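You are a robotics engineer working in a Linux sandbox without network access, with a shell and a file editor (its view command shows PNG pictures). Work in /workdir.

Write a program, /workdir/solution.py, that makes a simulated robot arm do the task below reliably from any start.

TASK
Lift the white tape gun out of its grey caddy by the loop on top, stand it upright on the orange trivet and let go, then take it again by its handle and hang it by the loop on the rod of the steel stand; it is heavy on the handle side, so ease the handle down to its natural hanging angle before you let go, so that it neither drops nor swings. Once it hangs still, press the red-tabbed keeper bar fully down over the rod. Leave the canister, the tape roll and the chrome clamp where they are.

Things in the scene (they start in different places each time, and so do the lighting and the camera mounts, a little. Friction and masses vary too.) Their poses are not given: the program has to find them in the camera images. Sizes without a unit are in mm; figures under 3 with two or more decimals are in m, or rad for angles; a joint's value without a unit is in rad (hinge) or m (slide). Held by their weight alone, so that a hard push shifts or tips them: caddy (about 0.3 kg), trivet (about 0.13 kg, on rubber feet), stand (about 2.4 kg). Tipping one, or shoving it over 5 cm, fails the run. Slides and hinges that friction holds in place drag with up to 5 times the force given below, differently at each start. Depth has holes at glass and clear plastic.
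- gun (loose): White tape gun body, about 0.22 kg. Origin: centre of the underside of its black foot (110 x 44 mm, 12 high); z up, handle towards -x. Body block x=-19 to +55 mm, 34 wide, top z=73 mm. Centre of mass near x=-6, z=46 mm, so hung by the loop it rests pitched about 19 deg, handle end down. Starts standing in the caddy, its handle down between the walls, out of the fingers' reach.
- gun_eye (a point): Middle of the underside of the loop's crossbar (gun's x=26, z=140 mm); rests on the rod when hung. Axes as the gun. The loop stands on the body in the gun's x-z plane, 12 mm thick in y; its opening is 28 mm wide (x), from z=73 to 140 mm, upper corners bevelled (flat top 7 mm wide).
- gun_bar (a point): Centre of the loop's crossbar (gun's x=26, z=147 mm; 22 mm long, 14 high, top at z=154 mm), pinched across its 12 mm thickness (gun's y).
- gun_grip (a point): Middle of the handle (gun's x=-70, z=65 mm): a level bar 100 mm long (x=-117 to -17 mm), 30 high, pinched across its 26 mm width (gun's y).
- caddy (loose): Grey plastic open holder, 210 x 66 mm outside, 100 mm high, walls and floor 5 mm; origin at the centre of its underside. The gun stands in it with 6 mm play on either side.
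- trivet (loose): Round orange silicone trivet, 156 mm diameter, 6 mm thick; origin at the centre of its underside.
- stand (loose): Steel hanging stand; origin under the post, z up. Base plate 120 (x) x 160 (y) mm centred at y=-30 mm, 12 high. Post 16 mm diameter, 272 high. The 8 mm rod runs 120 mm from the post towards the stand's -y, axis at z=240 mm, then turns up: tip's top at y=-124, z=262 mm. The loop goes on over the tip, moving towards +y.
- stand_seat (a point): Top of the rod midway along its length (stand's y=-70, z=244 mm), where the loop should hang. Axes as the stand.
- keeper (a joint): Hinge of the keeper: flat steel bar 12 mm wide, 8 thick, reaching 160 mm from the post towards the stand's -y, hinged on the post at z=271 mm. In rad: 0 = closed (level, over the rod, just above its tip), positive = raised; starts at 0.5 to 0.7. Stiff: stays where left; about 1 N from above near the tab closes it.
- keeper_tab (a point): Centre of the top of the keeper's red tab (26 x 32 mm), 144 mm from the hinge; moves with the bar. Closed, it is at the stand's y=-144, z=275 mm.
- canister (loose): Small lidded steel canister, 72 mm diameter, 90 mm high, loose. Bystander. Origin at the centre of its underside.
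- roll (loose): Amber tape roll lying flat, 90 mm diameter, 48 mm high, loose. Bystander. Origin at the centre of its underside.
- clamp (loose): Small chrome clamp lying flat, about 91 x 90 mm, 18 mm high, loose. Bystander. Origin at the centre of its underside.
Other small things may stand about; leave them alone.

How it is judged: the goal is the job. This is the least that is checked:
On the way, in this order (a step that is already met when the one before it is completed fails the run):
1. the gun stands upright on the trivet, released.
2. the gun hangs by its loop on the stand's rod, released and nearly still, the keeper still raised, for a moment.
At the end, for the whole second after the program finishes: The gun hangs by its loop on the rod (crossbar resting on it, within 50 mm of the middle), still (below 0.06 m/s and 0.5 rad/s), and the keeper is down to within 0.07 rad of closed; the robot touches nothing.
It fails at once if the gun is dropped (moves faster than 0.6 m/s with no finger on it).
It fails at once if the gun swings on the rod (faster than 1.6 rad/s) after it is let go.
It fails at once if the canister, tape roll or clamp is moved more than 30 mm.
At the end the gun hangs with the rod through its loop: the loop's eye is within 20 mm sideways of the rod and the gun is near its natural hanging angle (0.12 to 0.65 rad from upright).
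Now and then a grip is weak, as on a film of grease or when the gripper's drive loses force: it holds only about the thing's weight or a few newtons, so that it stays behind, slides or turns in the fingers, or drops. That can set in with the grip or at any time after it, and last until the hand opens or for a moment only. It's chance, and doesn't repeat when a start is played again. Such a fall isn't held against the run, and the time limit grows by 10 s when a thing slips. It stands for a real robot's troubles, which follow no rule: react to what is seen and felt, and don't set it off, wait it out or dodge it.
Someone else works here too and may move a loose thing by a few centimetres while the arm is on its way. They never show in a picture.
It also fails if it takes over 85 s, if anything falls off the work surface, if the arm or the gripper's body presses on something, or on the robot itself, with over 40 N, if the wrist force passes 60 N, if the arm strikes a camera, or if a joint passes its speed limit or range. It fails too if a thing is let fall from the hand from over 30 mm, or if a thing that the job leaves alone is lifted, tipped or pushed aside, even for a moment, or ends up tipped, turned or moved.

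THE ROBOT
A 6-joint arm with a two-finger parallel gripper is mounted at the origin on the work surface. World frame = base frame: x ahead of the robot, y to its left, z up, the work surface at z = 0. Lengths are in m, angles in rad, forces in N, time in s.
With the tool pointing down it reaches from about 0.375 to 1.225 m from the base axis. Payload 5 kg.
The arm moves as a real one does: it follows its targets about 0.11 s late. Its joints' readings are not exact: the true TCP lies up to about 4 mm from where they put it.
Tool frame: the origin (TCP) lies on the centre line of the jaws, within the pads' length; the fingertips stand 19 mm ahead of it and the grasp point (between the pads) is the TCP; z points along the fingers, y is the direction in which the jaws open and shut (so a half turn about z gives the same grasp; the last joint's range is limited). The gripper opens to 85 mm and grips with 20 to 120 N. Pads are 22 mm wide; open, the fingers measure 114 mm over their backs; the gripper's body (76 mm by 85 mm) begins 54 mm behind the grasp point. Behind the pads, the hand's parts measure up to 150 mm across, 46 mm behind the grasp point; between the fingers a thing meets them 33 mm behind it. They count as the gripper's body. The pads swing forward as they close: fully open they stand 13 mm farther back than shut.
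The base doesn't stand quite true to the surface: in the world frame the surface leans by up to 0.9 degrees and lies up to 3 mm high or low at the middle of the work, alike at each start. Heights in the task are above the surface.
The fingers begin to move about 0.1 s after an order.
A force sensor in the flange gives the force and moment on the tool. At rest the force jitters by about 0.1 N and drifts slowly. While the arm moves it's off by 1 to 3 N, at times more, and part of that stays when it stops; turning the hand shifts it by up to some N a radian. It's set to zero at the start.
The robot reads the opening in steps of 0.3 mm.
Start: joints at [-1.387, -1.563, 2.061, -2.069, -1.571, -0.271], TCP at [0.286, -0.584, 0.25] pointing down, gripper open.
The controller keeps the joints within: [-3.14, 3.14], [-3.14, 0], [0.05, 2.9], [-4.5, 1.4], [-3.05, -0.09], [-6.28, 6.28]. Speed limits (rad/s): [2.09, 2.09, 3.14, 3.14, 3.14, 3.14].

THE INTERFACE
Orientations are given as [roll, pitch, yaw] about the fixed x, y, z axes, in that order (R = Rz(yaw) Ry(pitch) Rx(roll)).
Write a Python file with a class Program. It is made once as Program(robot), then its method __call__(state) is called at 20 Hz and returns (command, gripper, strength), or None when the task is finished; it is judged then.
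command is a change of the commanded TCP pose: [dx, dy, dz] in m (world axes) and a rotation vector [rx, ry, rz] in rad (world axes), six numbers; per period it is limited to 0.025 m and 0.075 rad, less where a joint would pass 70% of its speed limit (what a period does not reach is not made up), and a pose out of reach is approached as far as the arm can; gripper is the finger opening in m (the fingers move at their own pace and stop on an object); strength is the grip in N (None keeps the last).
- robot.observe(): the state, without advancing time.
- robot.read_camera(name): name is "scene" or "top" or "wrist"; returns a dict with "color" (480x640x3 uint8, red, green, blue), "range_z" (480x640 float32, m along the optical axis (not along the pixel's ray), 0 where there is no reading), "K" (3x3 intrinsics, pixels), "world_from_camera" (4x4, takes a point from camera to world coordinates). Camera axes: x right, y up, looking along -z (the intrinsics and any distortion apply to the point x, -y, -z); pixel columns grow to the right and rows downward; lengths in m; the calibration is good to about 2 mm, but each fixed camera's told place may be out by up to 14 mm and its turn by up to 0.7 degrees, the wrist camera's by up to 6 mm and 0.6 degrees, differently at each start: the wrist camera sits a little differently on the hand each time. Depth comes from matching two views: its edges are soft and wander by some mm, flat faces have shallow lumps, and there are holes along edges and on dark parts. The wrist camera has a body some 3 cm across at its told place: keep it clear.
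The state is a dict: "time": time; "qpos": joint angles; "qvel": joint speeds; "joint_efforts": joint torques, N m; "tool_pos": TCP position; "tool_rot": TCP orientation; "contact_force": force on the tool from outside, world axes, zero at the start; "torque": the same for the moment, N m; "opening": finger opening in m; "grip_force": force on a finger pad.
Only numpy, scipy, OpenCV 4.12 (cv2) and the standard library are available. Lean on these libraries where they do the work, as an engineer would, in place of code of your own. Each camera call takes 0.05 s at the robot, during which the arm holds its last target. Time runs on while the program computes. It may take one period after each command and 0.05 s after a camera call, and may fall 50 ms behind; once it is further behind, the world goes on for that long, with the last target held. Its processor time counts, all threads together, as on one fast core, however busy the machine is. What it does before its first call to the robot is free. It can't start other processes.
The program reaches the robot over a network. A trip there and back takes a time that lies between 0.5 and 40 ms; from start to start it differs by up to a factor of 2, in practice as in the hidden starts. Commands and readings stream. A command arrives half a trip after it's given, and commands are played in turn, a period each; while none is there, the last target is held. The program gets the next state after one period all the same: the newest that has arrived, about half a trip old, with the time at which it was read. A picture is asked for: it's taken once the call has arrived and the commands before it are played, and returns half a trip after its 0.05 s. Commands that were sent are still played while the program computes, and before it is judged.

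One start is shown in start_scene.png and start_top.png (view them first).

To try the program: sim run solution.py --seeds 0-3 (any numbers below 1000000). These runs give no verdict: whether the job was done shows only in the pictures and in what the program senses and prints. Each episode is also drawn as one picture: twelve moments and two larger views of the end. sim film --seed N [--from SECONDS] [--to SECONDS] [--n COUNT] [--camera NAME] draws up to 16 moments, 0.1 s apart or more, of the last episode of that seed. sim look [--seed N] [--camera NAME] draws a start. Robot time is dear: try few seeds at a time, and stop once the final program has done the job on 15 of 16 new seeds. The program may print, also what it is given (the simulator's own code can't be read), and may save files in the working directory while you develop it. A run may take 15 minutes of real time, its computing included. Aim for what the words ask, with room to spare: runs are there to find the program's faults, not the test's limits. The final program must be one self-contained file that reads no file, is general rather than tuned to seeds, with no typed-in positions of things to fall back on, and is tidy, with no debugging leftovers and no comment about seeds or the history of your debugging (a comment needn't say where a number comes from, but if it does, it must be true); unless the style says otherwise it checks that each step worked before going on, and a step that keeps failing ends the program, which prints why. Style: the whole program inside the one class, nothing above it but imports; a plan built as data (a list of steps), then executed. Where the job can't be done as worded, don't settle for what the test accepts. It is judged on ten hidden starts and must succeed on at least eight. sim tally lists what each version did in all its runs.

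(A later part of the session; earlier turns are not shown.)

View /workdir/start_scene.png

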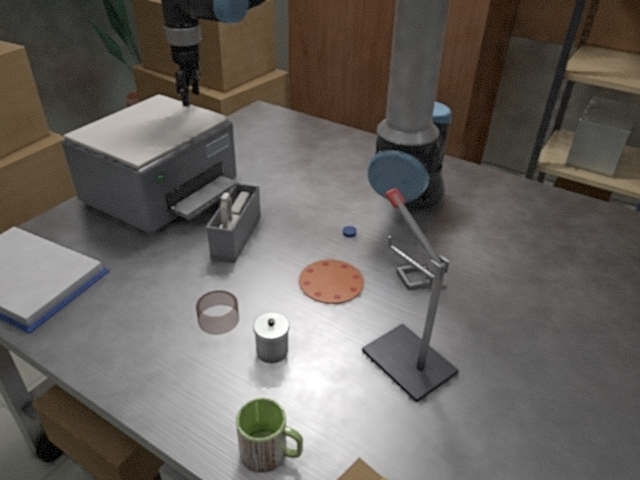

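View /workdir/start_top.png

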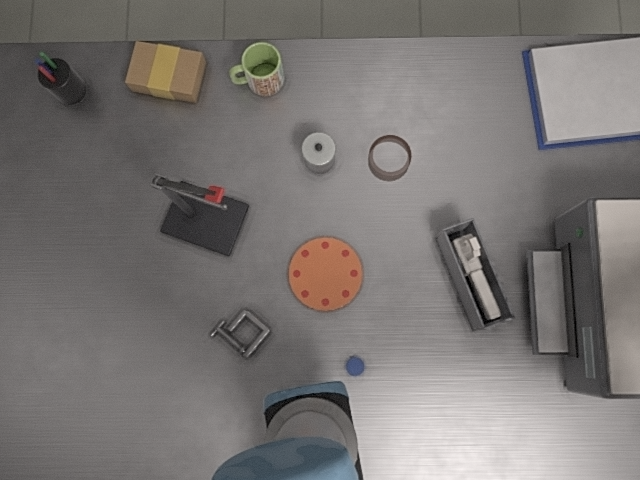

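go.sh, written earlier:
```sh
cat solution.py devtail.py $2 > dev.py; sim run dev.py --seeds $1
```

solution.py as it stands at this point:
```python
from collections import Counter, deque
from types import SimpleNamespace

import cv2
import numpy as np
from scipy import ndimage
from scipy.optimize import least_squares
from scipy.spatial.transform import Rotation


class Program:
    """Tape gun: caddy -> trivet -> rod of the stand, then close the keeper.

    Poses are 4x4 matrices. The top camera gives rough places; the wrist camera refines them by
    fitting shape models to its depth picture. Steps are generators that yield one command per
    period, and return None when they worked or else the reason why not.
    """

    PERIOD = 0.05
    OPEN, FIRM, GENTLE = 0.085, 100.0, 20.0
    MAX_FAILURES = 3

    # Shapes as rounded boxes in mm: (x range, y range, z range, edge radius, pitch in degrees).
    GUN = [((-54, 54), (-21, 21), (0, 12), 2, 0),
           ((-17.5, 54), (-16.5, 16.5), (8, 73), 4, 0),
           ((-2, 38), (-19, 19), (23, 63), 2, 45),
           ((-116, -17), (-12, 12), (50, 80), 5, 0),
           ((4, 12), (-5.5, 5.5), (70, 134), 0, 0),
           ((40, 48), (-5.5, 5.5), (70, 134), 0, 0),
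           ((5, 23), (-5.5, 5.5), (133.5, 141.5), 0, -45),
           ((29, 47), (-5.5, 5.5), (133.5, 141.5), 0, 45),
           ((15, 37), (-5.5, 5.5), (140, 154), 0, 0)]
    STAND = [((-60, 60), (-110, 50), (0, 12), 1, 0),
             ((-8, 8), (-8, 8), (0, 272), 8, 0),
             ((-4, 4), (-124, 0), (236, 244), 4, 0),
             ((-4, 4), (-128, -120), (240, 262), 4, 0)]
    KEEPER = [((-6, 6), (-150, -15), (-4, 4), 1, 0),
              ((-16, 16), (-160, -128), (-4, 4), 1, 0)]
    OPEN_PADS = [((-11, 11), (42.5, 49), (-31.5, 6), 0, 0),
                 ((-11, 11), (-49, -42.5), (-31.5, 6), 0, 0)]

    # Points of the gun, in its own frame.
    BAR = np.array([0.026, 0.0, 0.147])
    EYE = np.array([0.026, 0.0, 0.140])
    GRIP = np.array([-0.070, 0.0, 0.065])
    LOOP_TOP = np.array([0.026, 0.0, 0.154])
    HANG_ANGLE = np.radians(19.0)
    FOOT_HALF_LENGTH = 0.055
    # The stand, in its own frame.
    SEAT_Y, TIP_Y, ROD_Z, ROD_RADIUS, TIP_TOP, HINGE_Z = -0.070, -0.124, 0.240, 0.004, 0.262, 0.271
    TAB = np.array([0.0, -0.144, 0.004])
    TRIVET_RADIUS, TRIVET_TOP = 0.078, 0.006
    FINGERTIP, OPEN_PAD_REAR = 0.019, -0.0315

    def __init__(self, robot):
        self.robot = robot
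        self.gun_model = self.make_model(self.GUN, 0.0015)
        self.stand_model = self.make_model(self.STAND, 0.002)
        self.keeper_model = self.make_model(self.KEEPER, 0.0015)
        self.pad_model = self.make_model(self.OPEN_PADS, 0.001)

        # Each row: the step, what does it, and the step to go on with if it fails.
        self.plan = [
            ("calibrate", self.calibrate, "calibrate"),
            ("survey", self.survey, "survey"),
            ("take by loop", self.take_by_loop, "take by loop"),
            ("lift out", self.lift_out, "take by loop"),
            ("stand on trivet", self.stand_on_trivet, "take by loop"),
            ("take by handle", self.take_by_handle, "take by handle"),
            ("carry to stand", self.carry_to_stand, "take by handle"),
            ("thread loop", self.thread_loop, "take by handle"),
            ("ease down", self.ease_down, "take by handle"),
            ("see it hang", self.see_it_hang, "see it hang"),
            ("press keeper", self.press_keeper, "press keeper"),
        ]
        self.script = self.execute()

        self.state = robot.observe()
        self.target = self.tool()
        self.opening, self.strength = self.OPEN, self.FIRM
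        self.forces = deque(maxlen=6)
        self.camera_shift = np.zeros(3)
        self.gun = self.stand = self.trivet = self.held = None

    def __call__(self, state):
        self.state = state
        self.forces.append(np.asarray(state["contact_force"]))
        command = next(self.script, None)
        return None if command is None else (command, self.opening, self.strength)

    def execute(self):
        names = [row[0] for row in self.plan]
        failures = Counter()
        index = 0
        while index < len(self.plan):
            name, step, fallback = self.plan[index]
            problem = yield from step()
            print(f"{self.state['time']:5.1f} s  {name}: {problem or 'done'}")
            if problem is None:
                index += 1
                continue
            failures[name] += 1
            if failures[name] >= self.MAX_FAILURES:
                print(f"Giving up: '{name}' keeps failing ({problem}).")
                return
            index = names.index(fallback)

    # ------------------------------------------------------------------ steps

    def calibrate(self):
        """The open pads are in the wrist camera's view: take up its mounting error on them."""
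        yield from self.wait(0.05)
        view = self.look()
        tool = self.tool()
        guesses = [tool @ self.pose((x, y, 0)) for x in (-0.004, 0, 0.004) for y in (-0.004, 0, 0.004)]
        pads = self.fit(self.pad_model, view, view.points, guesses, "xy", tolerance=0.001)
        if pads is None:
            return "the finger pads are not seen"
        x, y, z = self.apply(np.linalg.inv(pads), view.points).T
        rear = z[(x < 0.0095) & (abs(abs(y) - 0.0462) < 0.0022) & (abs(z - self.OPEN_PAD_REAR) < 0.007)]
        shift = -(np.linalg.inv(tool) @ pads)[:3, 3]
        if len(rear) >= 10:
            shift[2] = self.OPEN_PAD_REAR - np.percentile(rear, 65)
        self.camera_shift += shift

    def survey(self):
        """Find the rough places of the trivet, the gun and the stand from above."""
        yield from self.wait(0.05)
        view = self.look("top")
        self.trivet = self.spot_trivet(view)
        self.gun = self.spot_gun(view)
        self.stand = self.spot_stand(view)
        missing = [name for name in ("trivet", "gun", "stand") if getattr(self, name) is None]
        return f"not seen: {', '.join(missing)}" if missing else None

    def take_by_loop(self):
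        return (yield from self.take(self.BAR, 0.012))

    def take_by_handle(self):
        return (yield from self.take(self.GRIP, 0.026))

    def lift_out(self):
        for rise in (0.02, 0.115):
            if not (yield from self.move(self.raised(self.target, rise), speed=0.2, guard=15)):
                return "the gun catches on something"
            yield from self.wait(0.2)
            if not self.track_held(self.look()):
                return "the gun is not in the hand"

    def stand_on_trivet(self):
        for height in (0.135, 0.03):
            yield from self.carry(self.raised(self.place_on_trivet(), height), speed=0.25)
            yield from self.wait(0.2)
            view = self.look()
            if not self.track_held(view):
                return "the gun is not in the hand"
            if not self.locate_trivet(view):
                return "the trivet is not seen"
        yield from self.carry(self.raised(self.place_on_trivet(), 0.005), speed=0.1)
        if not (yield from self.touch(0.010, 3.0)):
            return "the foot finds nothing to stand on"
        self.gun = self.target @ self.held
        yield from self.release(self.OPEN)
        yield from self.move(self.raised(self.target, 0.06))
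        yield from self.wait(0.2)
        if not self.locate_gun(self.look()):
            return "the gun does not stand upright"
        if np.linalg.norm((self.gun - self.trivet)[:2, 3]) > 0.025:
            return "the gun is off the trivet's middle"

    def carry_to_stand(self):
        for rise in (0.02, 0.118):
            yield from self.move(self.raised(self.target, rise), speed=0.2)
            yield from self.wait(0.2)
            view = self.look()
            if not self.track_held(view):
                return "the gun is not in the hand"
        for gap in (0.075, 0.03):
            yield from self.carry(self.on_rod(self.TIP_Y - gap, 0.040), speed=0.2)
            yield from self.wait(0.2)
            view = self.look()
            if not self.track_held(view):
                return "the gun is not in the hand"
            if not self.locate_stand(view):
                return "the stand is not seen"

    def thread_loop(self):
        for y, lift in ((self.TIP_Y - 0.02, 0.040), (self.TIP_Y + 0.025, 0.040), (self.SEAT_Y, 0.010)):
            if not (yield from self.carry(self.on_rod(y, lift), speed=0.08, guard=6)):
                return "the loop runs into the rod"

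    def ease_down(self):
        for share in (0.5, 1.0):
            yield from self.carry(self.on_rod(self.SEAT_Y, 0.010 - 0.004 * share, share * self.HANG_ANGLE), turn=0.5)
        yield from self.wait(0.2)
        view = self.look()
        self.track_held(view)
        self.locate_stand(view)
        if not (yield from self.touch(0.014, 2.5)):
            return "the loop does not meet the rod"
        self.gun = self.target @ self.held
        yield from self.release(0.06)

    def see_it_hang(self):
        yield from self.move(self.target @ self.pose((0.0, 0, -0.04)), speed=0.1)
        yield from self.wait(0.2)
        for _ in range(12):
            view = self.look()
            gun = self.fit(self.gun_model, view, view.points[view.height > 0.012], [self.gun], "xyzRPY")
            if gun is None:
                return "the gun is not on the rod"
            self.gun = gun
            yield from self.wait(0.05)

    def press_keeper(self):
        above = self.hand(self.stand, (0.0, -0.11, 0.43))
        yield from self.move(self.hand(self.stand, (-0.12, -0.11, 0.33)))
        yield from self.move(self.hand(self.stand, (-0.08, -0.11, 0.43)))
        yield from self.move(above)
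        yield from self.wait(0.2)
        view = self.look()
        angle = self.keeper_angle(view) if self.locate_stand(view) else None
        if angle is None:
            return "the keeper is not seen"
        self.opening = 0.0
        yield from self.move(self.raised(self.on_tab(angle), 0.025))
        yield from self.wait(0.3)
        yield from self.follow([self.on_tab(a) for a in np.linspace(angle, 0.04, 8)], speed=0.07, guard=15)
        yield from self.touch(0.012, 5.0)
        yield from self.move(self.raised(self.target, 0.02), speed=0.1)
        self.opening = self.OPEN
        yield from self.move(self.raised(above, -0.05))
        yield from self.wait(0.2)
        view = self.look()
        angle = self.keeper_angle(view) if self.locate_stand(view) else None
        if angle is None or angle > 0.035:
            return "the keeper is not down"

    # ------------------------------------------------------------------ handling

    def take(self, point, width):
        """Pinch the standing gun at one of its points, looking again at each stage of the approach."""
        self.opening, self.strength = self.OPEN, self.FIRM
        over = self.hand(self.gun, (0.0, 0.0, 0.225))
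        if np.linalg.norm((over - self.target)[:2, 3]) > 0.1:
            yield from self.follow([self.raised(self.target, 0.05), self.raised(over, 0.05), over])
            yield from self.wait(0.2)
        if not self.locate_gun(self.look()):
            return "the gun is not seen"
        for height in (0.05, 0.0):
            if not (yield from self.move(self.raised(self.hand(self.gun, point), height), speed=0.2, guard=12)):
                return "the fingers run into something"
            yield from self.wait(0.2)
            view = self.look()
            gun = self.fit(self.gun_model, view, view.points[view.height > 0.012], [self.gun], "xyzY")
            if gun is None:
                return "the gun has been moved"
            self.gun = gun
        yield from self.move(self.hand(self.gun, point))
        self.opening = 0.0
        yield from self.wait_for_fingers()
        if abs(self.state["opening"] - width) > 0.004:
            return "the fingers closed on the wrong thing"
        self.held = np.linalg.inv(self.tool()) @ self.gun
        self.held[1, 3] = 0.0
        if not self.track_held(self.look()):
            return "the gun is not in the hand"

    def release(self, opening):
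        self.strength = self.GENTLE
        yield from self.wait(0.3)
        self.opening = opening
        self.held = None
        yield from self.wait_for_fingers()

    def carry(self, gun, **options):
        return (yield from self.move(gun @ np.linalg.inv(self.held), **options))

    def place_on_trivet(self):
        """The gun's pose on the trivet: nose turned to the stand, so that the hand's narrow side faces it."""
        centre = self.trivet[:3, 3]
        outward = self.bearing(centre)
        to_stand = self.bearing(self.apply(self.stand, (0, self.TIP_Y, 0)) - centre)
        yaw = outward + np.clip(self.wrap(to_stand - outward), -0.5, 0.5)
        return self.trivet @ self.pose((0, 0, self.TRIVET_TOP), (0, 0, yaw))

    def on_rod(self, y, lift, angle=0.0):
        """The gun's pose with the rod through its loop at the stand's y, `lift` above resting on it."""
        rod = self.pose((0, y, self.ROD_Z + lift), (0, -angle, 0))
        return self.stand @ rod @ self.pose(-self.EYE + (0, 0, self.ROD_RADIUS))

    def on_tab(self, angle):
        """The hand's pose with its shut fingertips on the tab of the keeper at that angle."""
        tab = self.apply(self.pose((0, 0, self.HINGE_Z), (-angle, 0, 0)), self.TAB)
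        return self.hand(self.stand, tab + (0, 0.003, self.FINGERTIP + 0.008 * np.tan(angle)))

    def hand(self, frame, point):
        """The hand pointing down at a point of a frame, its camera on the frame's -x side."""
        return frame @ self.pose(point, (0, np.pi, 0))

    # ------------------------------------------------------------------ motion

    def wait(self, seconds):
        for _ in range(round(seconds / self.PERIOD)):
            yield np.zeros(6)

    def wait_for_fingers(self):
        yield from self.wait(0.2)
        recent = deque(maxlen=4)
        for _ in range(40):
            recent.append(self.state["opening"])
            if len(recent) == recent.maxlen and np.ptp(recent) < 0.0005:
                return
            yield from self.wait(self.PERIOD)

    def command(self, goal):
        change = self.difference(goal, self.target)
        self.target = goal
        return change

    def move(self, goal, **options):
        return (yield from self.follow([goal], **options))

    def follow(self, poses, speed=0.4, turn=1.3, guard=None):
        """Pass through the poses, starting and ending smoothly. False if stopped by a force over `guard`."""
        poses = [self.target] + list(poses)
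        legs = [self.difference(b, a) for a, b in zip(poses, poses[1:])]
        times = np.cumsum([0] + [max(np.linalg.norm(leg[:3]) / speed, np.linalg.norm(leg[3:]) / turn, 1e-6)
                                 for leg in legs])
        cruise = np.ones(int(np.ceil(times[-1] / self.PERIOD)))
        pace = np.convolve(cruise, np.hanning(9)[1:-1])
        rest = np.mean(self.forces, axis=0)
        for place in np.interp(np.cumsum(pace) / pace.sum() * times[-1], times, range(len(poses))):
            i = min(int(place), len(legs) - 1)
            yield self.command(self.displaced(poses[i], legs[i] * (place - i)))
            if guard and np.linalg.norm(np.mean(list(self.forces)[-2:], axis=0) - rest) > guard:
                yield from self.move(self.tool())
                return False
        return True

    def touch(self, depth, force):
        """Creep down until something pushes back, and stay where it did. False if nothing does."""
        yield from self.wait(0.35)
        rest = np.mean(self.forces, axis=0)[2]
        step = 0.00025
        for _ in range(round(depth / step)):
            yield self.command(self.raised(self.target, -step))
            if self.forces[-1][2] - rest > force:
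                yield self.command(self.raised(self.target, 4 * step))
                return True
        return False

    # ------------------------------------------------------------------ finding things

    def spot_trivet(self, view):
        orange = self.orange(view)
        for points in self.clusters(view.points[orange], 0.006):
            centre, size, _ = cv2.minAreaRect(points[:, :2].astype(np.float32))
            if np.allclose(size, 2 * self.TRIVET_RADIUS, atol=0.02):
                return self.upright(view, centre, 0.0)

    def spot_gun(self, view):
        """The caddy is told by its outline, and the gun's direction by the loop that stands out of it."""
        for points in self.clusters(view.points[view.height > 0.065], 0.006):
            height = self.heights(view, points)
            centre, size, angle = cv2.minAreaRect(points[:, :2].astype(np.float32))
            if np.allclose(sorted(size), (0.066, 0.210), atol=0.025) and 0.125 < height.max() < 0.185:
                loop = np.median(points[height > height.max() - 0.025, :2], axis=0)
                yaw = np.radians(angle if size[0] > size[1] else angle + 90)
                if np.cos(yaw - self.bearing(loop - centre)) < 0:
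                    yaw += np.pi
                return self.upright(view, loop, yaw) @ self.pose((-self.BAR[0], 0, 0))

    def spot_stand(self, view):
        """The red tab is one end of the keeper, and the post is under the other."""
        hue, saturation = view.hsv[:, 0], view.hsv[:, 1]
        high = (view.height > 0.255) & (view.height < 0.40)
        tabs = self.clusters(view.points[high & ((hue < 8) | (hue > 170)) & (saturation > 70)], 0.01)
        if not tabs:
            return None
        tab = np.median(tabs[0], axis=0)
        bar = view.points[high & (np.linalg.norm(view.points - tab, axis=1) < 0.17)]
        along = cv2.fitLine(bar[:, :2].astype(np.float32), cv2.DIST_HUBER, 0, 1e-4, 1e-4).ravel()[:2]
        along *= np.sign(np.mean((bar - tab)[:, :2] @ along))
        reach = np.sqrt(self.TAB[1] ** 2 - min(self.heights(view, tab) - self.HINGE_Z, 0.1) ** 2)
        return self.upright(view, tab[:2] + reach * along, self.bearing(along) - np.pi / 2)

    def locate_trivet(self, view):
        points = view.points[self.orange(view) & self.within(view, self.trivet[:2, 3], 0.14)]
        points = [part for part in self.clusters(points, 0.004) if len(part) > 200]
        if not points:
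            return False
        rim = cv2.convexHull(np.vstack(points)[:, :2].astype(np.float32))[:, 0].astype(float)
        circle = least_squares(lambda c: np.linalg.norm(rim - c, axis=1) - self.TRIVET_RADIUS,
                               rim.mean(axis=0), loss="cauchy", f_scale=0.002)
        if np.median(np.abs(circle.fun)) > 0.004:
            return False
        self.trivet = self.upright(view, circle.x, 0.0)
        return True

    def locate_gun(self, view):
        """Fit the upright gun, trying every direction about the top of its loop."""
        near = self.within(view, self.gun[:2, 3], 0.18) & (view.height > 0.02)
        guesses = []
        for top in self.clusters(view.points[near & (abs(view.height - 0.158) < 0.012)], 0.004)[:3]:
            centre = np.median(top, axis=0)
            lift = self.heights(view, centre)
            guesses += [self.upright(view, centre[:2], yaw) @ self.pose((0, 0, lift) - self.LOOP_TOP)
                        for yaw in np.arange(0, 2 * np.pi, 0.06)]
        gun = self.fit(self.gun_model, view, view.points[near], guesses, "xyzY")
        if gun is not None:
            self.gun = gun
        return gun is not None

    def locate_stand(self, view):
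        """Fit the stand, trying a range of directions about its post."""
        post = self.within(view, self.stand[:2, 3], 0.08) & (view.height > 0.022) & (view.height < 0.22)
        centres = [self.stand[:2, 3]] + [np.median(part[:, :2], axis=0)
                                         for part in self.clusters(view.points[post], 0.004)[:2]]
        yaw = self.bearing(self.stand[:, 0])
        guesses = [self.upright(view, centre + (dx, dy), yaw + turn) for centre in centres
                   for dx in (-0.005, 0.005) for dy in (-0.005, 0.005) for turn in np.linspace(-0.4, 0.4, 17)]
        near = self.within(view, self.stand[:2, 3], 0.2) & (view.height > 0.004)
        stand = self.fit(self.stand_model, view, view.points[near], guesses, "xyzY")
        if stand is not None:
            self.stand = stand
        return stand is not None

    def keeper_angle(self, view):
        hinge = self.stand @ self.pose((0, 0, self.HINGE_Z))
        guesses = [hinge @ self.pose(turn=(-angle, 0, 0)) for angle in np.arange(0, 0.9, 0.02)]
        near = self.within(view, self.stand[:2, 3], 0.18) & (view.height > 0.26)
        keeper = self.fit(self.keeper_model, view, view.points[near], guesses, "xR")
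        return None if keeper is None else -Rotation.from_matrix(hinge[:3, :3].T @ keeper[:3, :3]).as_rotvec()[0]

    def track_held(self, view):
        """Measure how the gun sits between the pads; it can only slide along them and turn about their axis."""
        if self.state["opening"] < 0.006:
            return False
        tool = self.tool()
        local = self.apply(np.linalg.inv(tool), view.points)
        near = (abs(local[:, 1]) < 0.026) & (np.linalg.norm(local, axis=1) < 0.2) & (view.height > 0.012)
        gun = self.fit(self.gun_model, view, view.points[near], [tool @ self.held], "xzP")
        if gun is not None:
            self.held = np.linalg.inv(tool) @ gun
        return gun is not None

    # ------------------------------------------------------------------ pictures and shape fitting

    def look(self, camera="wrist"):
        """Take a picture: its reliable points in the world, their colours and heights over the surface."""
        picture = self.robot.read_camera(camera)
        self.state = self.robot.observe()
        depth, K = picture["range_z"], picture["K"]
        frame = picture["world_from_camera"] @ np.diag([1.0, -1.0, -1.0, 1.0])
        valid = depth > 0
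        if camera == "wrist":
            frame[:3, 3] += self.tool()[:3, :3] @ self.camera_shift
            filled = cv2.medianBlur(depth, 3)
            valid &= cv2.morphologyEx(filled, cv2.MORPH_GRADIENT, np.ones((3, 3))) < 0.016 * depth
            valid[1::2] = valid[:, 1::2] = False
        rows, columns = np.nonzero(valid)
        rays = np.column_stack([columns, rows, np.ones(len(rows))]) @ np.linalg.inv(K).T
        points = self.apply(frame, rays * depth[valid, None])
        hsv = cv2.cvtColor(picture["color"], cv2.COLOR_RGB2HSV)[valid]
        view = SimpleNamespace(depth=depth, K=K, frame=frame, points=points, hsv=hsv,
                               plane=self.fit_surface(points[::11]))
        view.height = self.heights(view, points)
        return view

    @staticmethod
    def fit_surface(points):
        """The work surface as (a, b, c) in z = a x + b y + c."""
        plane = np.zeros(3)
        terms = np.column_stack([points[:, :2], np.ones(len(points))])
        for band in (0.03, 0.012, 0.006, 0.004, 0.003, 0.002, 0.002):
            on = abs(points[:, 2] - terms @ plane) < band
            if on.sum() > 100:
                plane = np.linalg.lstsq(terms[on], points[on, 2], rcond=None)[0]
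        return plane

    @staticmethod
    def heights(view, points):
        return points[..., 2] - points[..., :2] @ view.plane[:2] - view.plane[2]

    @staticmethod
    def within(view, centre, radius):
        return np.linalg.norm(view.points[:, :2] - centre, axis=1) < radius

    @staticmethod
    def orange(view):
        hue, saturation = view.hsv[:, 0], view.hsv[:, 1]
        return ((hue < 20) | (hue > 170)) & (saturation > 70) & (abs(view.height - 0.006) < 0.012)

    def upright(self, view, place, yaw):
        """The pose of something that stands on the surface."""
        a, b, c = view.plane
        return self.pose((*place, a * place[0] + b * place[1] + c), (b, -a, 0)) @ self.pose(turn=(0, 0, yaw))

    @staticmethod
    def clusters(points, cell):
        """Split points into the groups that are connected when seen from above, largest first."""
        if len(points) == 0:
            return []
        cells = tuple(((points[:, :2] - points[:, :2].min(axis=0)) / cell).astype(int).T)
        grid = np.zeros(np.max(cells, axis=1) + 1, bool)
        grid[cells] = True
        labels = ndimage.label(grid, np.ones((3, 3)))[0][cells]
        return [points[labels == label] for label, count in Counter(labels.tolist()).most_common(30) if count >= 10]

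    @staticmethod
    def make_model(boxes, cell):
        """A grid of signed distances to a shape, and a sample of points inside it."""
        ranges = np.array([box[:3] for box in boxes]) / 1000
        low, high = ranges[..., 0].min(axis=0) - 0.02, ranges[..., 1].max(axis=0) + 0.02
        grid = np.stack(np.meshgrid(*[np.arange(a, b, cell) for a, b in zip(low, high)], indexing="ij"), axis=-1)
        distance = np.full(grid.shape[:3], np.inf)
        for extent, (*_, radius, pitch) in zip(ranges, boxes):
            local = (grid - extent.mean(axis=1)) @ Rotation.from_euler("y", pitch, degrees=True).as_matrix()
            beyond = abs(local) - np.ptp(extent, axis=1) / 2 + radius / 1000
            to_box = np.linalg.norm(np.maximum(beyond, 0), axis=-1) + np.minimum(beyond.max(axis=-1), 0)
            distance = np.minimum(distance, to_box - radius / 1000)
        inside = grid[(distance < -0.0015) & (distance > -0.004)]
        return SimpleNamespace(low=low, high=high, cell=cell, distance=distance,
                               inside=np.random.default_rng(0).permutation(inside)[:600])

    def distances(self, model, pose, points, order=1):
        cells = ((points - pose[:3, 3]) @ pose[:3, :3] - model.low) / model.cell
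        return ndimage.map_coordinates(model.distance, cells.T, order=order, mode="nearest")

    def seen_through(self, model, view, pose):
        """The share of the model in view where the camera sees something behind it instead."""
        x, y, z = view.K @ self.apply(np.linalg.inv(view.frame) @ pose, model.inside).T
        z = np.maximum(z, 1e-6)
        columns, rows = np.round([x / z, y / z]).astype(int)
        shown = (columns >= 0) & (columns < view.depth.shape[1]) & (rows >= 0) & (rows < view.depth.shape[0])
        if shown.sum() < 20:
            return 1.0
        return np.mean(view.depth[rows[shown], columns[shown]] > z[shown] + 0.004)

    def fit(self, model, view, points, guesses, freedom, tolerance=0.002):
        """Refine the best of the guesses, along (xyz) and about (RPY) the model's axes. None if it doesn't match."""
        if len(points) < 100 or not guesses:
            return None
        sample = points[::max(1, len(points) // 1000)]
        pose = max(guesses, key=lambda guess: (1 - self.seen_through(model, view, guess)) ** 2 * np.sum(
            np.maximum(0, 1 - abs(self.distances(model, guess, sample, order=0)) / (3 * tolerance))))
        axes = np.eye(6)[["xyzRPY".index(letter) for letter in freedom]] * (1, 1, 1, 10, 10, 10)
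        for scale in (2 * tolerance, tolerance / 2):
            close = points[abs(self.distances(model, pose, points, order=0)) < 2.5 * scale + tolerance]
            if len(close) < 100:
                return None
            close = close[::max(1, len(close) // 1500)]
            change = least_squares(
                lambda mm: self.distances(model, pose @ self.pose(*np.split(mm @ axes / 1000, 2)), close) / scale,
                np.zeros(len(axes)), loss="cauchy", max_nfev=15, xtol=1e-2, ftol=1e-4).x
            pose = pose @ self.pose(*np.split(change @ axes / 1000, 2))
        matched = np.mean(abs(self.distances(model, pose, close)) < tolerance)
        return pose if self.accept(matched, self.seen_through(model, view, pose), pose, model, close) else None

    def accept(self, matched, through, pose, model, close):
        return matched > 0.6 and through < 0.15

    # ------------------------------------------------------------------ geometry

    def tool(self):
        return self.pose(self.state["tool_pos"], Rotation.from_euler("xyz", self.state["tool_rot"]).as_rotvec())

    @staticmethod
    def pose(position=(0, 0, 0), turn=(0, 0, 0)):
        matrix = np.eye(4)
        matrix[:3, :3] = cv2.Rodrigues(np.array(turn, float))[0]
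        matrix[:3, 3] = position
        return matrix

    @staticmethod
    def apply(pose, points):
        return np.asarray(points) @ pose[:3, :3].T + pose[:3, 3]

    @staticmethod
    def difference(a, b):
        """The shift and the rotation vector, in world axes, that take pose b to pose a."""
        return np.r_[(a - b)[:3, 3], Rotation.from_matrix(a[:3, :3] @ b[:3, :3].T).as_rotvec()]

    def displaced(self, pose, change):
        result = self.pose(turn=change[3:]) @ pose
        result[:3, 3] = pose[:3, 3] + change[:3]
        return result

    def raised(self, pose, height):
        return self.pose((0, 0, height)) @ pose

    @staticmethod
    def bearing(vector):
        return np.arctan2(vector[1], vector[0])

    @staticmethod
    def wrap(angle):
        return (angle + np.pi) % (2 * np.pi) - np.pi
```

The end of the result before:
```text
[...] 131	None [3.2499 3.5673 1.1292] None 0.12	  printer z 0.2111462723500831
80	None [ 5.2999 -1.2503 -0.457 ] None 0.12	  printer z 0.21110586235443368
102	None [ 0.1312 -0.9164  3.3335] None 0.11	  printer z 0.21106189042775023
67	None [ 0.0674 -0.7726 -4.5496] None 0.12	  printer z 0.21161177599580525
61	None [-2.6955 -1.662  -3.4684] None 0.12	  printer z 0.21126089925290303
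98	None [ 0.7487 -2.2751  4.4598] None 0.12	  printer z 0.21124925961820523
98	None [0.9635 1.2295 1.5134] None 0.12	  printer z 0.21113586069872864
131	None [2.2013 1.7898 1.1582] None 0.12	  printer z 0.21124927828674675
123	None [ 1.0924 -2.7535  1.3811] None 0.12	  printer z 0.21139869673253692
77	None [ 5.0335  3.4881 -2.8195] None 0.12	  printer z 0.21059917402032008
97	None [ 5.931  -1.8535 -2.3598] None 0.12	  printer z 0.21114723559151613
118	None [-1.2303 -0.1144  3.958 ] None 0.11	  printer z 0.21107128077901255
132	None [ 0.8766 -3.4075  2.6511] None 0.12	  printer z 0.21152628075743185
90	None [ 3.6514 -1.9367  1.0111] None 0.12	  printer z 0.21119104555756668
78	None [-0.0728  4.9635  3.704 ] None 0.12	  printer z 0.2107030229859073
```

```bash
cd /workdir; cp solution.py v1.py; python3 - <<'E'
s=open('solution.py').read()
s=s.replace("np.percentile(rear, 65)","np.median(rear)")
s=s.replace("    OPEN, FIRM, GENTLE = 0.085, 100.0, 20.0\n    MAX_FAILURES = 3\n","""    OPEN, FIRM, SLACK = 0.085, 100.0, 18.0
    MAX_FAILURES = 4
    MAX_LEAN = 0.4  # of the hand; leaning further back folds the elbow towards its limit
    CARRY_HEIGHT = 0.135  # of the foot; clears the caddy even if the gun turns in the fingers
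    THREAD_LIFT = 0.040  # centres the loop's opening on the upturned tip
    SAFE_HEIGHT = 0.43  # of the hand; clears the raised keeper
""")
s=s.replace("""    HANG_ANGLE = np.radians(19.0)
""","""    # At rest the rod settles in the front corner of the loop's flat top, which adds a little to the 19 degrees.
    ROD_IN_LOOP = np.array([0.0278, 0.0, 0.136])
    HANG_ANGLE = 0.36
""").replace("""    SEAT_Y, TIP_Y, ROD_Z, ROD_RADIUS, TIP_TOP, HINGE_Z = -0.070, -0.124, 0.240, 0.004, 0.262, 0.271""","""    SEAT_Y, TIP_Y, ROD_Z, HINGE_Z = -0.070, -0.124, 0.240, 0.271""").replace("    EYE = np.array([0.026, 0.0, 0.140])\n","")
a=s.index("        # Each row:");b=s.index("        self.script =")
s=s[:a]+'''        # Each row: the step, what does it, and the remedy if it fails (None: just try it again).
        self.plan = [
            ("calibrate", self.calibrate, None),
            ("survey", self.survey, None),
            ("look into caddy", self.look_into_caddy, self.find_gun),
            ("take by loop", self.take_by_loop, self.find_gun),
            ("try loop grip", self.try_grip, self.put_back),
            ("lift out", self.lift_out, self.put_back),
            ("stand on trivet", self.stand_on_trivet, self.find_gun),
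            ("take by handle", self.take_by_handle, self.find_gun),
            ("try handle grip", self.try_grip, self.put_back),
            ("carry to stand", self.carry_to_stand, self.back_off),
            ("thread loop", self.thread_loop, self.back_off),
            ("ease down", self.ease_down, self.back_off),
            ("see it hang", self.see_it_hang, self.find_gun),
            ("press keeper", self.press_keeper, None),
        ]
'''+s[b:]
s=s.replace("""        self.gun = self.stand = self.trivet = self.held = None
""","""        self.gun = self.stand = self.trivet = None  # poses in the world, as last seen at rest
        self.held = self.gripped = None  # the gun's pose in the hand: now, and when it was taken
        self.slipping = False
        self.has_stood = False
""")
s=s.replace("name, step, fallback =","name, step, remedy =")
s=s.replace("""            index = names.index(fallback)
""","""            resume = name if remedy is None else (yield from remedy())
            if resume is None:
                print("Giving up: the gun is not found anywhere the hand can take it.")
                return
            index = names.index(resume)
""")
a=s.index("    def take_by_loop");b=s.index("    def place_on_trivet")
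s=s[:a]+'''    def look_into_caddy(self):
        over = self.hand(self.gun, (0.0, 0.0, 0.225))
        yield from self.follow([self.raised(self.target, 0.05), self.raised(over, 0.05), over])
        if not self.locate_gun((yield from self.pause_and_look())):
            return "the gun is not seen"

    def take_by_loop(self):
        return (yield from self.take(self.BAR - (0, 0, 0.004), 0.012))

    def take_by_handle(self):
        return (yield from self.take(self.GRIP, 0.026))

    def try_grip(self):
        """Lift a little, and see that the gun has come along."""
        if not (yield from self.move(self.raised(self.target, 0.02), speed=0.2, guard=15)):
            return "the gun catches on something"
        if not self.track_held((yield from self.pause_and_look())):
            return "the gun stayed behind"
        if self.slipping:
            return "the gun slips"

    def lift_out(self):
        if not (yield from self.lift()):
            return "the gun catches on something"
        if not self.track_held((yield from self.pause_and_look())):
            return "the gun has left the hand"

    def stand_on_trivet(self):
        problem = yield from self.put_on_trivet()
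        if problem:
            return problem
        yield from self.move(self.raised(self.target, 0.07))
        view = yield from self.pause_and_look()
        self.locate_trivet(view)
        if not (self.locate_gun(view) and self.stands_on_trivet()):
            return "the gun does not stand on the middle of the trivet"
        self.has_stood = True

    def carry_to_stand(self):
        """Bring the loop in front of the rod's tip, looking at the stand again at each stop."""
        yield from self.lift()
        view = yield from self.pause_and_look()
        for gap in (0.075, 0.035, 0.018, None):
            if not self.track_held(view):
                return "the gun has left the hand"
            if self.has_turned():
                return "the gun has turned in the fingers"
            if gap is not None:
                goal = self.holding(self.on_rod(self.TIP_Y - gap, self.THREAD_LIFT))
                if not (yield from self.move(goal, speed=0.25, guard=15 if gap > 0.05 else 8)):
                    return "the gun runs into something"
                view = yield from self.pause_and_look()
                if not self.locate_stand(view):
                    return "the stand is not seen"

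    def thread_loop(self):
        if np.linalg.norm(self.difference(self.held_gun(), self.on_rod(self.TIP_Y - 0.018, self.THREAD_LIFT))[:3]) > 0.006:
            return "the stand has been moved"
        for y, lift in ((self.TIP_Y + 0.025, self.THREAD_LIFT), (self.SEAT_Y, 0.010)):
            if self.has_turned():
                goal = self.displaced(self.target, np.r_[self.stand[:3, 1] * (y - self.loop_place()[1]), 0, 0, 0])
            else:
                goal = self.holding(self.on_rod(y, lift))
            yield from self.move(goal, speed=0.08, guard=8)
            view = yield from self.pause_and_look()
            self.locate_stand(view)
            if not (self.track_held(view) and self.is_threaded(self.held_gun())):
                return "the rod is not through the loop"

    def ease_down(self):
        """Turn the gun about the rod to its hanging angle, rest it there, check that, and only then let go."""
        for attempt in range(4):
            resting = attempt > 0 or self.has_turned()
            y, start = self.loop_place()[1], self.hang_angle(self.held_gun())
            if self.has_turned() and not self.slipping:
                yield from self.slacken()
            lifts = np.zeros(6) if resting else np.linspace(0.010, 0.005, 6)
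            arc = zip(lifts, np.linspace(start, self.HANG_ANGLE, 6))
            yield from self.follow([self.holding(self.on_rod(y, *stage)) for stage in arc], speed=0.06, turn=0.5)
            if not resting:
                yield from self.touch(0.009, force=2.5, moment=0.2)
            view = yield from self.pause_and_look()
            self.locate_stand(view)
            if not (self.track_held(view) and self.is_threaded(self.held_gun())):
                return "the rod is not through the loop"
            if abs(self.hang_angle(self.held_gun()) - self.HANG_ANGLE) < 0.03 and self.loop_place()[2] < 0.003:
                yield from self.release(0.065)
                yield from self.move(self.target @ self.pose((0, 0, -0.04)), speed=0.1)
                return None
        return "the gun does not come to its hanging angle"

    def see_it_hang(self):
        """Watch the gun for more than one swing, until it keeps still."""
        yield from self.wait(0.2)
        turns = deque(maxlen=8)
        for _ in range(120):
            if not self.locate_hanging(self.look()):
                return "the gun is not on the rod"
            turns.append(self.difference(self.gun, self.stand)[3:])
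            if len(turns) == turns.maxlen and np.ptp(turns, axis=0).max() < 0.045:
                break
            yield from self.wait(self.PERIOD)
        else:
            return "the gun keeps swinging"
        side = (-0.12, -0.11, max(0.30, self.target[2, 3]))
        yield from self.follow([self.hand(self.stand, side), self.hand(self.stand, (-0.10, -0.11, self.SAFE_HEIGHT))])

    def press_keeper(self):
        above = self.hand(self.stand, (0.0, -0.11, self.SAFE_HEIGHT))
        yield from self.move(above)
        angle = self.keeper_angle((yield from self.pause_and_look()))
        if angle is not None:
            self.opening, self.strength = 0.0, self.FIRM
            yield from self.move(self.raised(self.on_tab(angle), 0.025))
            yield from self.wait_for_fingers()
            angle = self.keeper_angle(self.look())
        if angle is None:
            return "the keeper is not seen"
        yield from self.move(self.raised(self.on_tab(angle), 0.01))
        if (yield from self.follow([self.on_tab(a) for a in np.linspace(angle, 0.04, 8)], speed=0.07, guard=15)):
            yield from self.touch(0.012, force=6.5)
        yield from self.move(self.raised(self.target, 0.02), speed=0.1)
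        self.opening = self.OPEN
        yield from self.move(above)
        view = yield from self.pause_and_look()
        angle = self.keeper_angle(view)
        if angle is None or angle > 0.03:
            return "the keeper is not down"
        if not self.locate_hanging(view):
            return "the gun is not on the rod"

    # ------------------------------------------------------------------ remedies: each returns the step to go on with

    def put_back(self):
        """The grip is bad: set the gun down where it was taken, to take it afresh."""
        if self.track_held(self.look()):
            yield from self.set_down(self.gun)
        return (yield from self.find_gun())

    def back_off(self):
        """Withdraw from the rod. Approach again if the grip is good, or else go back to the trivet."""
        if self.track_held(self.look()):
            if self.is_threaded(self.held_gun()):
                return "ease down"
            retreat = min(0.0, self.TIP_Y - 0.075 - self.loop_place()[1])
            yield from self.move(self.displaced(self.target, np.r_[self.stand[:3, 1] * retreat, 0, 0, 0]), speed=0.15)
            if not self.has_turned():
                return "carry to stand"
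            yield from self.put_on_trivet()
        return (yield from self.find_gun())

    def find_gun(self):
        """With an empty hand, look for the gun from above."""
        if self.held is not None:
            self.gun = self.held_gun()
        if self.opening != self.OPEN:
            yield from self.release(self.OPEN)
        above = self.pose(self.target[:3, 3], (0, 0, self.bearing(-self.target[:, 0]))) @ self.pose(turn=(0, np.pi, 0))
        for height in (0.26, self.SAFE_HEIGHT):
            yield from self.move(self.raised(above, max(height, self.target[2, 3]) - above[2, 3]), guard=20)
            view = yield from self.pause_and_look()
            self.locate_trivet(view)
            if self.has_stood and self.locate_hanging(view):
                return "see it hang"
            if self.locate_gun(view):
                self.has_stood |= self.stands_on_trivet()
                return "take by handle" if self.has_stood else "take by loop"
        return None

    # ------------------------------------------------------------------ handling

    def take(self, point, width):
        """Pinch the standing gun at one of its points, looking again at each stage of the approach."""
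        above = self.hand(self.gun, point)
        route = [self.raised(above, max(0.05, self.target[2, 3] - above[2, 3]))]
        for height in (0.05, 0.0):
            route.append(self.hand(self.gun, point + (0, 0, height)))
            if not (yield from self.follow(route, speed=0.25, guard=15)):
                return "the fingers run into something"
            route = []
            view = yield from self.pause_and_look()
            gun = self.fit(self.gun_model, view, view.points[view.height > 0.012], [self.gun], "xyzY")
            if gun is None:
                return "the gun has been moved"
            self.gun = gun
        self.opening, self.strength = 0.0, self.FIRM
        yield from self.move(self.hand(self.gun, point))
        yield from self.wait_for_fingers()
        self.held = np.linalg.inv(self.hand(np.eye(4), point))
        if abs(self.state["opening"] - width) > 0.004 or not self.track_held(self.look()):
            return "the fingers have not closed on the gun"
        self.gripped = self.held

    def lift(self):
        rise = self.gun[2, 3] + self.CARRY_HEIGHT - self.held_gun()[2, 3]
        return (yield from self.move(self.raised(self.target, max(rise, 0.0)), speed=0.25, guard=15))

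    def put_on_trivet(self):
        for height in (self.CARRY_HEIGHT, 0.03):
            if height == self.CARRY_HEIGHT:
                goal = self.holding(self.raised(self.place_on_trivet(), height))
            else:
                goal = self.raised(self.tipped_hand(self.place_on_trivet(), self.pitch(self.held_gun())), height)
            yield from self.move(goal, speed=0.3)
            view = yield from self.pause_and_look()
            if not self.track_held(view):
                return "the gun has left the hand"
            self.locate_trivet(view)
        yield from self.set_down(self.place_on_trivet())

    def set_down(self, place):
        """Stand the gun at a place and let go. If it has turned in the fingers, land it on an edge and roll it flat."""
        pitch = self.pitch(self.held_gun()) - self.pitch(place)
        yield from self.move(self.raised(self.tipped_hand(place, pitch), 0.003), speed=0.1, guard=15)
        yield from self.touch(0.007, force=2.5, moment=0.2)
        if abs(pitch) > 0.04:
            if not self.slipping:
                yield from self.slacken()
            arc = [self.raised(self.tipped_hand(place, share * pitch), -0.001) for share in np.linspace(1, 0, 9)]
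            yield from self.follow(arc[1:], speed=0.08, guard=25)
        yield from self.release(self.OPEN)

    def slacken(self):
        """Open by a hair, so that the gun can be turned between the pads."""
        for _ in range(12):
            if self.state["grip_force"] < self.SLACK + 5:
                return
            self.opening = max(self.opening + 0.00012, self.state["opening"])
            yield from self.wait(0.2)

    def release(self, opening):
        if self.held is not None:
            self.gun = self.held_gun()
        self.opening, self.held = opening, None
        yield from self.wait_for_fingers()

    def held_gun(self):
        return self.tool() @ self.held

    def has_turned(self):
        change = self.difference(self.held, self.gripped)
        moved = self.difference(np.linalg.inv(self.held), np.linalg.inv(self.gripped))
        return np.linalg.norm(change[3:]) > 0.08 or np.linalg.norm(moved[:3]) > 0.008

    def holding(self, gun):
        """The hand's pose that puts the held gun at a pose, leaning no further than it may."""
        hand = gun @ np.linalg.inv(self.held)
        lean = np.arctan2(hand[2, 0], -hand[2, 2])
        return hand @ self.pose(turn=(0, lean - np.clip(lean, -self.MAX_LEAN, self.MAX_LEAN), 0))

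    def tipped_hand(self, place, pitch):
        """The hand, leaning as it does now, when the gun at a place is tipped onto an edge of its foot."""
        edge = np.array([np.copysign(self.FOOT_HALF_LENGTH, pitch), 0, 0])
        hand = place @ self.pose(edge, (0, pitch, 0)) @ self.pose(-edge) @ np.linalg.inv(self.held)
        lean, present = (np.arctan2(pose[2, 0], -pose[2, 2]) for pose in (hand, self.target))
        return hand @ self.pose(turn=(0, lean - present, 0))

    def stands_on_trivet(self):
        return np.linalg.norm((self.gun - self.trivet)[:2, 3]) < 0.02 and self.gun[2, 2] > np.cos(0.05)

    def loop_place(self, gun=None):
        """Where the loop's seat is from the rod's axis, in the stand's axes."""
        gun = self.held_gun() if gun is None else gun
        return self.apply(np.linalg.inv(self.stand) @ gun, self.ROD_IN_LOOP) - (0, 0, self.ROD_Z)

    def is_threaded(self, gun):
        y = self.loop_place(gun)[1]
        x, _, z = self.apply(np.linalg.inv(gun) @ self.stand, (0, y, self.ROD_Z))
        return self.TIP_Y + 0.006 < y < -0.01 and abs(x - self.BAR[0]) < 0.016 and 0.073 < z < 0.145

    def hang_angle(self, gun):
        return -self.pitch(np.linalg.inv(self.stand) @ gun)

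'''+s[b:]
s=s.replace("self.pose(-self.EYE + (0, 0, self.ROD_RADIUS))","self.pose(-self.ROD_IN_LOOP)")
s=s.replace('''    def command(self, goal):''','''    def pause_and_look(self):
        yield from self.wait(0.2)
        return self.look()

    def command(self, goal):''')
a=s.index("    def touch(");b=s.index("    # ------------------------------------------------------------------ finding")
s=s[:a]+'''    def touch(self, depth, force, moment=np.inf):
        """Creep down until something pushes back, and stay where it did; go no further than `depth`."""
        yield from self.wait(0.35)
        rest, rest_moment = np.mean(self.forces, axis=0)[2], np.asarray(self.state["torque"])
        step = 0.00025
        for _ in range(round(depth / step)):
            yield self.command(self.raised(self.target, -step))
            if self.forces[-1][2] - rest > force or np.linalg.norm(self.state["torque"] - rest_moment) > moment:
                yield self.command(self.raised(self.target, 3 * step))
                return

'''+s[b:]
a=s.index("    def locate_gun");b=s.index("    def locate_stand")
s=s[:a]+'''    def locate_gun(self, view):
        """Fit the gun on its foot, or else leaning on an end, trying every direction about the top of its loop."""
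        near = self.within(view, self.gun[:2, 3], 0.22) & (view.height > 0.02)
        for pitches, band, freedom in (((0,), 0.012, "xyzY"), (np.linspace(-0.5, 0.5, 9), 0.045, "xyzRPY")):
            guesses = []
            for part in self.clusters(view.points[near & (abs(view.height - 0.158) < band)], 0.004)[:3]:
                top = np.median(part[part[:, 2] > np.percentile(part[:, 2], 95) - 0.008], axis=0)
                level = self.upright(view, top[:2], 0.0) @ self.pose((0, 0, self.heights(view, top)))
                guesses += [level @ self.pose(turn=(0, 0, yaw)) @ self.pose(turn=(0, pitch, 0)) @ self.pose(-self.LOOP_TOP)
                            for yaw in np.arange(0, 2 * np.pi, 0.08) for pitch in pitches]
            gun = self.fit(self.gun_model, view, view.points[near], guesses, freedom)
            if gun is not None:
                self.gun = gun
                return True
        return False

    def locate_hanging(self, view):
        near = self.within(view, self.stand[:2, 3], 0.22) & (view.height > 0.03)
        last = np.clip(self.loop_place(self.gun)[1], self.TIP_Y + 0.01, -0.02)
        guesses = [self.on_rod(last + dy, 0.0, self.HANG_ANGLE + swing)
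                   for dy in np.linspace(-0.03, 0.03, 7) for swing in np.linspace(-0.4, 0.4, 9)]
        gun = self.fit(self.gun_model, view, view.points[near], guesses, "xyzRPY")
        if gun is None or not self.is_threaded(gun):
            return False
        self.gun = gun
        return True

'''+s[b:]
s=s.replace('''    def keeper_angle(self, view):
''','''    def keeper_angle(self, view):
        if not self.locate_stand(view):
            return None
''')
a=s.index("        gun = self.fit(self.gun_model, view, view.points[near], [tool @ self.held]");b=s.index("    # ------------------------------------------------------------------ pictures")
s=s[:a]+'''        gun = self.fit(self.gun_model, view, view.points[near], [tool @ self.held], "xzP")
        if gun is None:
            guesses = [tool @ self.pose((dx, 0, dz), (0, turn, 0)) @ self.held for turn in np.arange(-1.6, 1.6, 0.06)
                       for dx in (-0.008, 0, 0.008) for dz in (0, 0.008, 0.016, 0.024)]
            gun = self.fit(self.gun_model, view, view.points[near], guesses, "xzP")
        if gun is None:
            return False
        change = self.difference(np.linalg.inv(gun) @ tool, np.linalg.inv(self.held))
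        self.slipping = np.linalg.norm(change[:3]) > 0.003 or np.linalg.norm(change[3:]) > 0.03
        self.held = np.linalg.inv(tool) @ gun
        return True

'''+s[b:]
s=s.replace('''    @staticmethod
    def bearing(''','''    @staticmethod
    def pitch(pose):
        """How far a pose is turned about its y axis; positive with its x axis down."""
        return np.arctan2(-pose[2, 0], pose[2, 2])

    @staticmethod
    def bearing(''')
open('solution.py','w').write(s)
d=open('devtail.py').read().replace("s.EYE","s.ROD_IN_LOOP");open('devtail.py','w').write(d)
E
python3 -c "
import solution,numpy as np
P=solution.Program
for a in (.3,):
    h=P.pose(turn=(0,-a,0))@P.pose(turn=(0,np.pi,0)); lean=np.arctan2(h[2,0],-h[2,2]);h2=h@P.pose(turn=(0,lean,0));print(lean,np.arctan2(h2[2,0],-h2[2,2]))
"
```

```text
-0.3000000000000001 -0.6000000000000002
```

```bash
cd /workdir; python3 - <<'E'
s=open('solution.py').read()
s=s.replace('''        lean = np.arctan2(hand[2, 0], -hand[2, 2])
        return hand @ self.pose(turn=(0, lean - np.clip(lean, -self.MAX_LEAN, self.MAX_LEAN), 0))
''','''        return self.leaning(hand, np.clip(self.lean(hand), -self.MAX_LEAN, self.MAX_LEAN))
''').replace('''        lean, present = (np.arctan2(pose[2, 0], -pose[2, 2]) for pose in (hand, self.target))
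        return hand @ self.pose(turn=(0, lean - present, 0))
''','''        return self.leaning(hand, self.lean(self.target))
''').replace('''    @staticmethod
    def bearing(''','''    @staticmethod
    def lean(hand):
        """How far the hand leans from pointing down, about the axis of its jaws."""
        return np.arctan2(hand[2, 0], -hand[2, 2])

    def leaning(self, hand, lean):
        return hand @ self.pose(turn=(0, lean - self.lean(hand), 0))

    @staticmethod
    def bearing(''').replace('''        if self.held is not None:
            self.gun = self.held_gun()
        if self.opening != self.OPEN:
''','''        if self.state["opening"] > 0.006 and self.state["grip_force"] > 2:
            yield from self.move(self.raised(self.target, 0.06 - self.target[2, 3]), speed=0.03, guard=4)
        if self.opening != self.OPEN:
''').replace('''"""With an empty hand, look for the gun from above."""''','''"""Empty the hand, lowering first whatever it still holds, and look for the gun from above."""''')
open('solution.py','w').write(s)
E
sh go.sh 9-16
```

```text
seed 9: ran (37.67 s, 0.41 s of it while the program computed)
  peaks (forces smoothed over 0.04 s; joint_speed as a share of its limit): {'wrist_N': 10.64, 'joint_speed': 0.61}; upsets: ['trivet was moved 22 mm at 8.8 s']
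  printed:
      0.1 s  calibrate: done
      0.2 s  survey: done
      2.5 s  look into caddy: done
      4.8 s  take by loop: done
      5.5 s  try loop grip: done
      6.6 s  lift out: done
     12.5 s  stand on trivet: done
     15.4 s  take by handle: done
     16.2 s  try handle grip: done
     20.2 s  carry to stand: done
     22.5 s  thread loop: done
     26.9 s  ease down: done
     29.0 s  see it hang: done
     36.2 s  press keeper: done
    /workdir/data/run_322877.pkl max q3 2.68
seed 10: ran (39.04 s, 0.57 s of it while the program computed)
  peaks (forces smoothed over 0.04 s; joint_speed as a share of its limit): {'wrist_N': 22.62, 'joint_speed': 0.64}
  printed:
      0.1 s  calibrate: done
      0.2 s  survey: done
      2.8 s  look into caddy: done
      5.2 s  take by loop: done
      5.9 s  try loop grip: done
      7.0 s  lift out: done
     14.7 s  stand on trivet: done
     17.7 s  take by handle: done
     18.4 s  try handle grip: done
     22.1 s  carry to stand: done
     24.4 s  thread loop: done
     28.7 s  ease down: done
     30.8 s  see it hang: done
     37.5 s  press keeper: done
    /workdir/data/run_344850.pkl max q3 2.6
seed 11: ran (38.95 s, 1.24 s of it while the program computed)
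  peaks (forces smoothed over 0.04 s; joint_speed as a share of its limit): {'wrist_N': 12.15, 'joint_speed': 0.63}
  printed:
      0.1 s  calibrate: done
      0.2 s  survey: done
      3.0 s  look into caddy: done
      5.6 s  take by loop: done
      6.3 s  try loop grip: done
      7.4 s  lift out: done
     13.2 s  stand on trivet: done
     16.1 s  take by handle: done
     16.9 s  try handle grip: done
     20.7 s  carry to stand: done
     23.1 s  thread loop: done
     27.7 s  ease down: done
     30.2 s  see it hang: done
     37.4 s  press keeper: done
    /workdir/data/run_310031.pkl max q3 2.53
seed 12: ran (37.58 s, 0.58 s of it while the program computed)
  peaks (forces smoothed over 0.04 s; joint_speed as a share of its limit): {'wrist_N': 9.07, 'joint_speed': 0.66}
  printed:
      0.1 s  calibrate: done
      0.2 s  survey: done
      2.9 s  look into caddy: done
      5.3 s  take by loop: done
      6.0 s  try loop grip: done
      7.0 s  lift out: done
     12.8 s  stand on trivet: done
     15.8 s  take by handle: done
     16.5 s  try handle grip: done
     20.1 s  carry to stand: done
     22.3 s  thread loop: done
     26.9 s  ease down: done
     28.9 s  see it hang: done
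     36.1 s  press keeper: done
    /workdir/data/run_322861.pkl max q3 2.53
seed 13: ran (46.3 s, 0.51 s of it while the program computed)
  peaks (forces smoothed over 0.04 s; joint_speed as a share of its limit): {'wrist_N': 9.01, 'joint_speed': 0.63}; upsets: ['trivet was moved 32 mm at 8.9 s']
  printed:
      0.1 s  calibrate: done
      0.3 s  survey: done
      2.8 s  look into caddy: done
      5.3 s  take by loop: done
      6.0 s  try loop grip: done
      7.1 s  lift out: done
     13.2 s  stand on trivet: done
     16.2 s  take by handle: done
     16.9 s  try handle grip: the gun slips
     23.8 s  take by handle: done
     24.5 s  try handle grip: done
     28.4 s  carry to stand: done
     30.7 s  thread loop: done
     35.2 s  ease down: done
     37.4 s  see it hang: done
     44.9 s  press keeper: done
    /workdir/data/run_341604.pkl max q3 2.56
seed 14: ran (36.83 s, 0.47 s of it while the program computed)
  peaks (forces smoothed over 0.04 s; joint_speed as a share of its limit): {'wrist_N': 10.02, 'joint_speed': 0.66}
  printed:
      0.1 s  calibrate: done
      0.2 s  survey: done
      2.4 s  look into caddy: done
      4.8 s  take by loop: done
      5.5 s  try loop grip: done
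      6.6 s  lift out: done
     12.3 s  stand on trivet: done
     15.3 s  take by handle: done
     16.1 s  try handle grip: done
     19.7 s  carry to stand: done
     22.0 s  thread loop: done
     26.4 s  ease down: done
     28.5 s  see it hang: done
     35.4 s  press keeper: done
    /workdir/data/run_337447.pkl max q3 2.59
seed 15: ran (37.64 s, 0.54 s of it while the program computed)
  peaks (forces smoothed over 0.04 s; joint_speed as a share of its limit): {'wrist_N': 11.7, 'joint_speed': 0.61}
  printed:
      0.1 s  calibrate: done
      0.2 s  survey: done
      2.9 s  look into caddy: done
      5.5 s  take by loop: done
      6.1 s  try loop grip: done
      7.2 s  lift out: done
     13.0 s  stand on trivet: done
     15.9 s  take by handle: done
     16.7 s  try handle grip: done
     20.5 s  carry to stand: done
     22.8 s  thread loop: done
     27.2 s  ease down: done
     29.3 s  see it hang: done
     36.2 s  press keeper: done
    /workdir/data/run_319248.pkl max q3 2.6
seed 16: ran (46.33 s, 0.78 s of it while the program computed)
  peaks (forces smoothed over 0.04 s; joint_speed as a share of its limit): {'wrist_N': 12.67, 'joint_speed': 0.62}; upsets: ['trivet was moved 20 mm at 9.0 s']
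  printed:
      0.1 s  calibrate: done
      0.2 s  survey: done
      2.8 s  look into caddy: done
      5.4 s  take by loop: done
      6.1 s  try loop grip: done
      7.1 s  lift out: done
     12.9 s  stand on trivet: done
     15.8 s  take by handle: done
     16.5 s  try handle grip: the gun slips
     24.4 s  take by handle: done
     25.1 s  try handle grip: done
     29.2 s  carry to stand: done
     31.4 s  thread loop: done
     35.9 s  ease down: done
     37.9 s  see it hang: done
     44.9 s  press keeper: done
    /workdir/data/run_312494.pkl max q3 2.62
seed 9 drawn, picture: /workdir/pics/film_37_9.png
seed 10 drawn, picture: /workdir/pics/film_37_10.png
seed 11 drawn, picture: /workdir/pics/film_37_11.png
seed 12 drawn, picture: /workdir/pics/film_37_12.png
seed 13 drawn, picture: /workdir/pics/film_37_13.png
seed 14 drawn, picture: /workdir/pics/film_37_14.png
seed 15 drawn, picture: /workdir/pics/film_37_15.png
seed 16 drawn, picture: /workdir/pics/film_37_16.png
8 run
```

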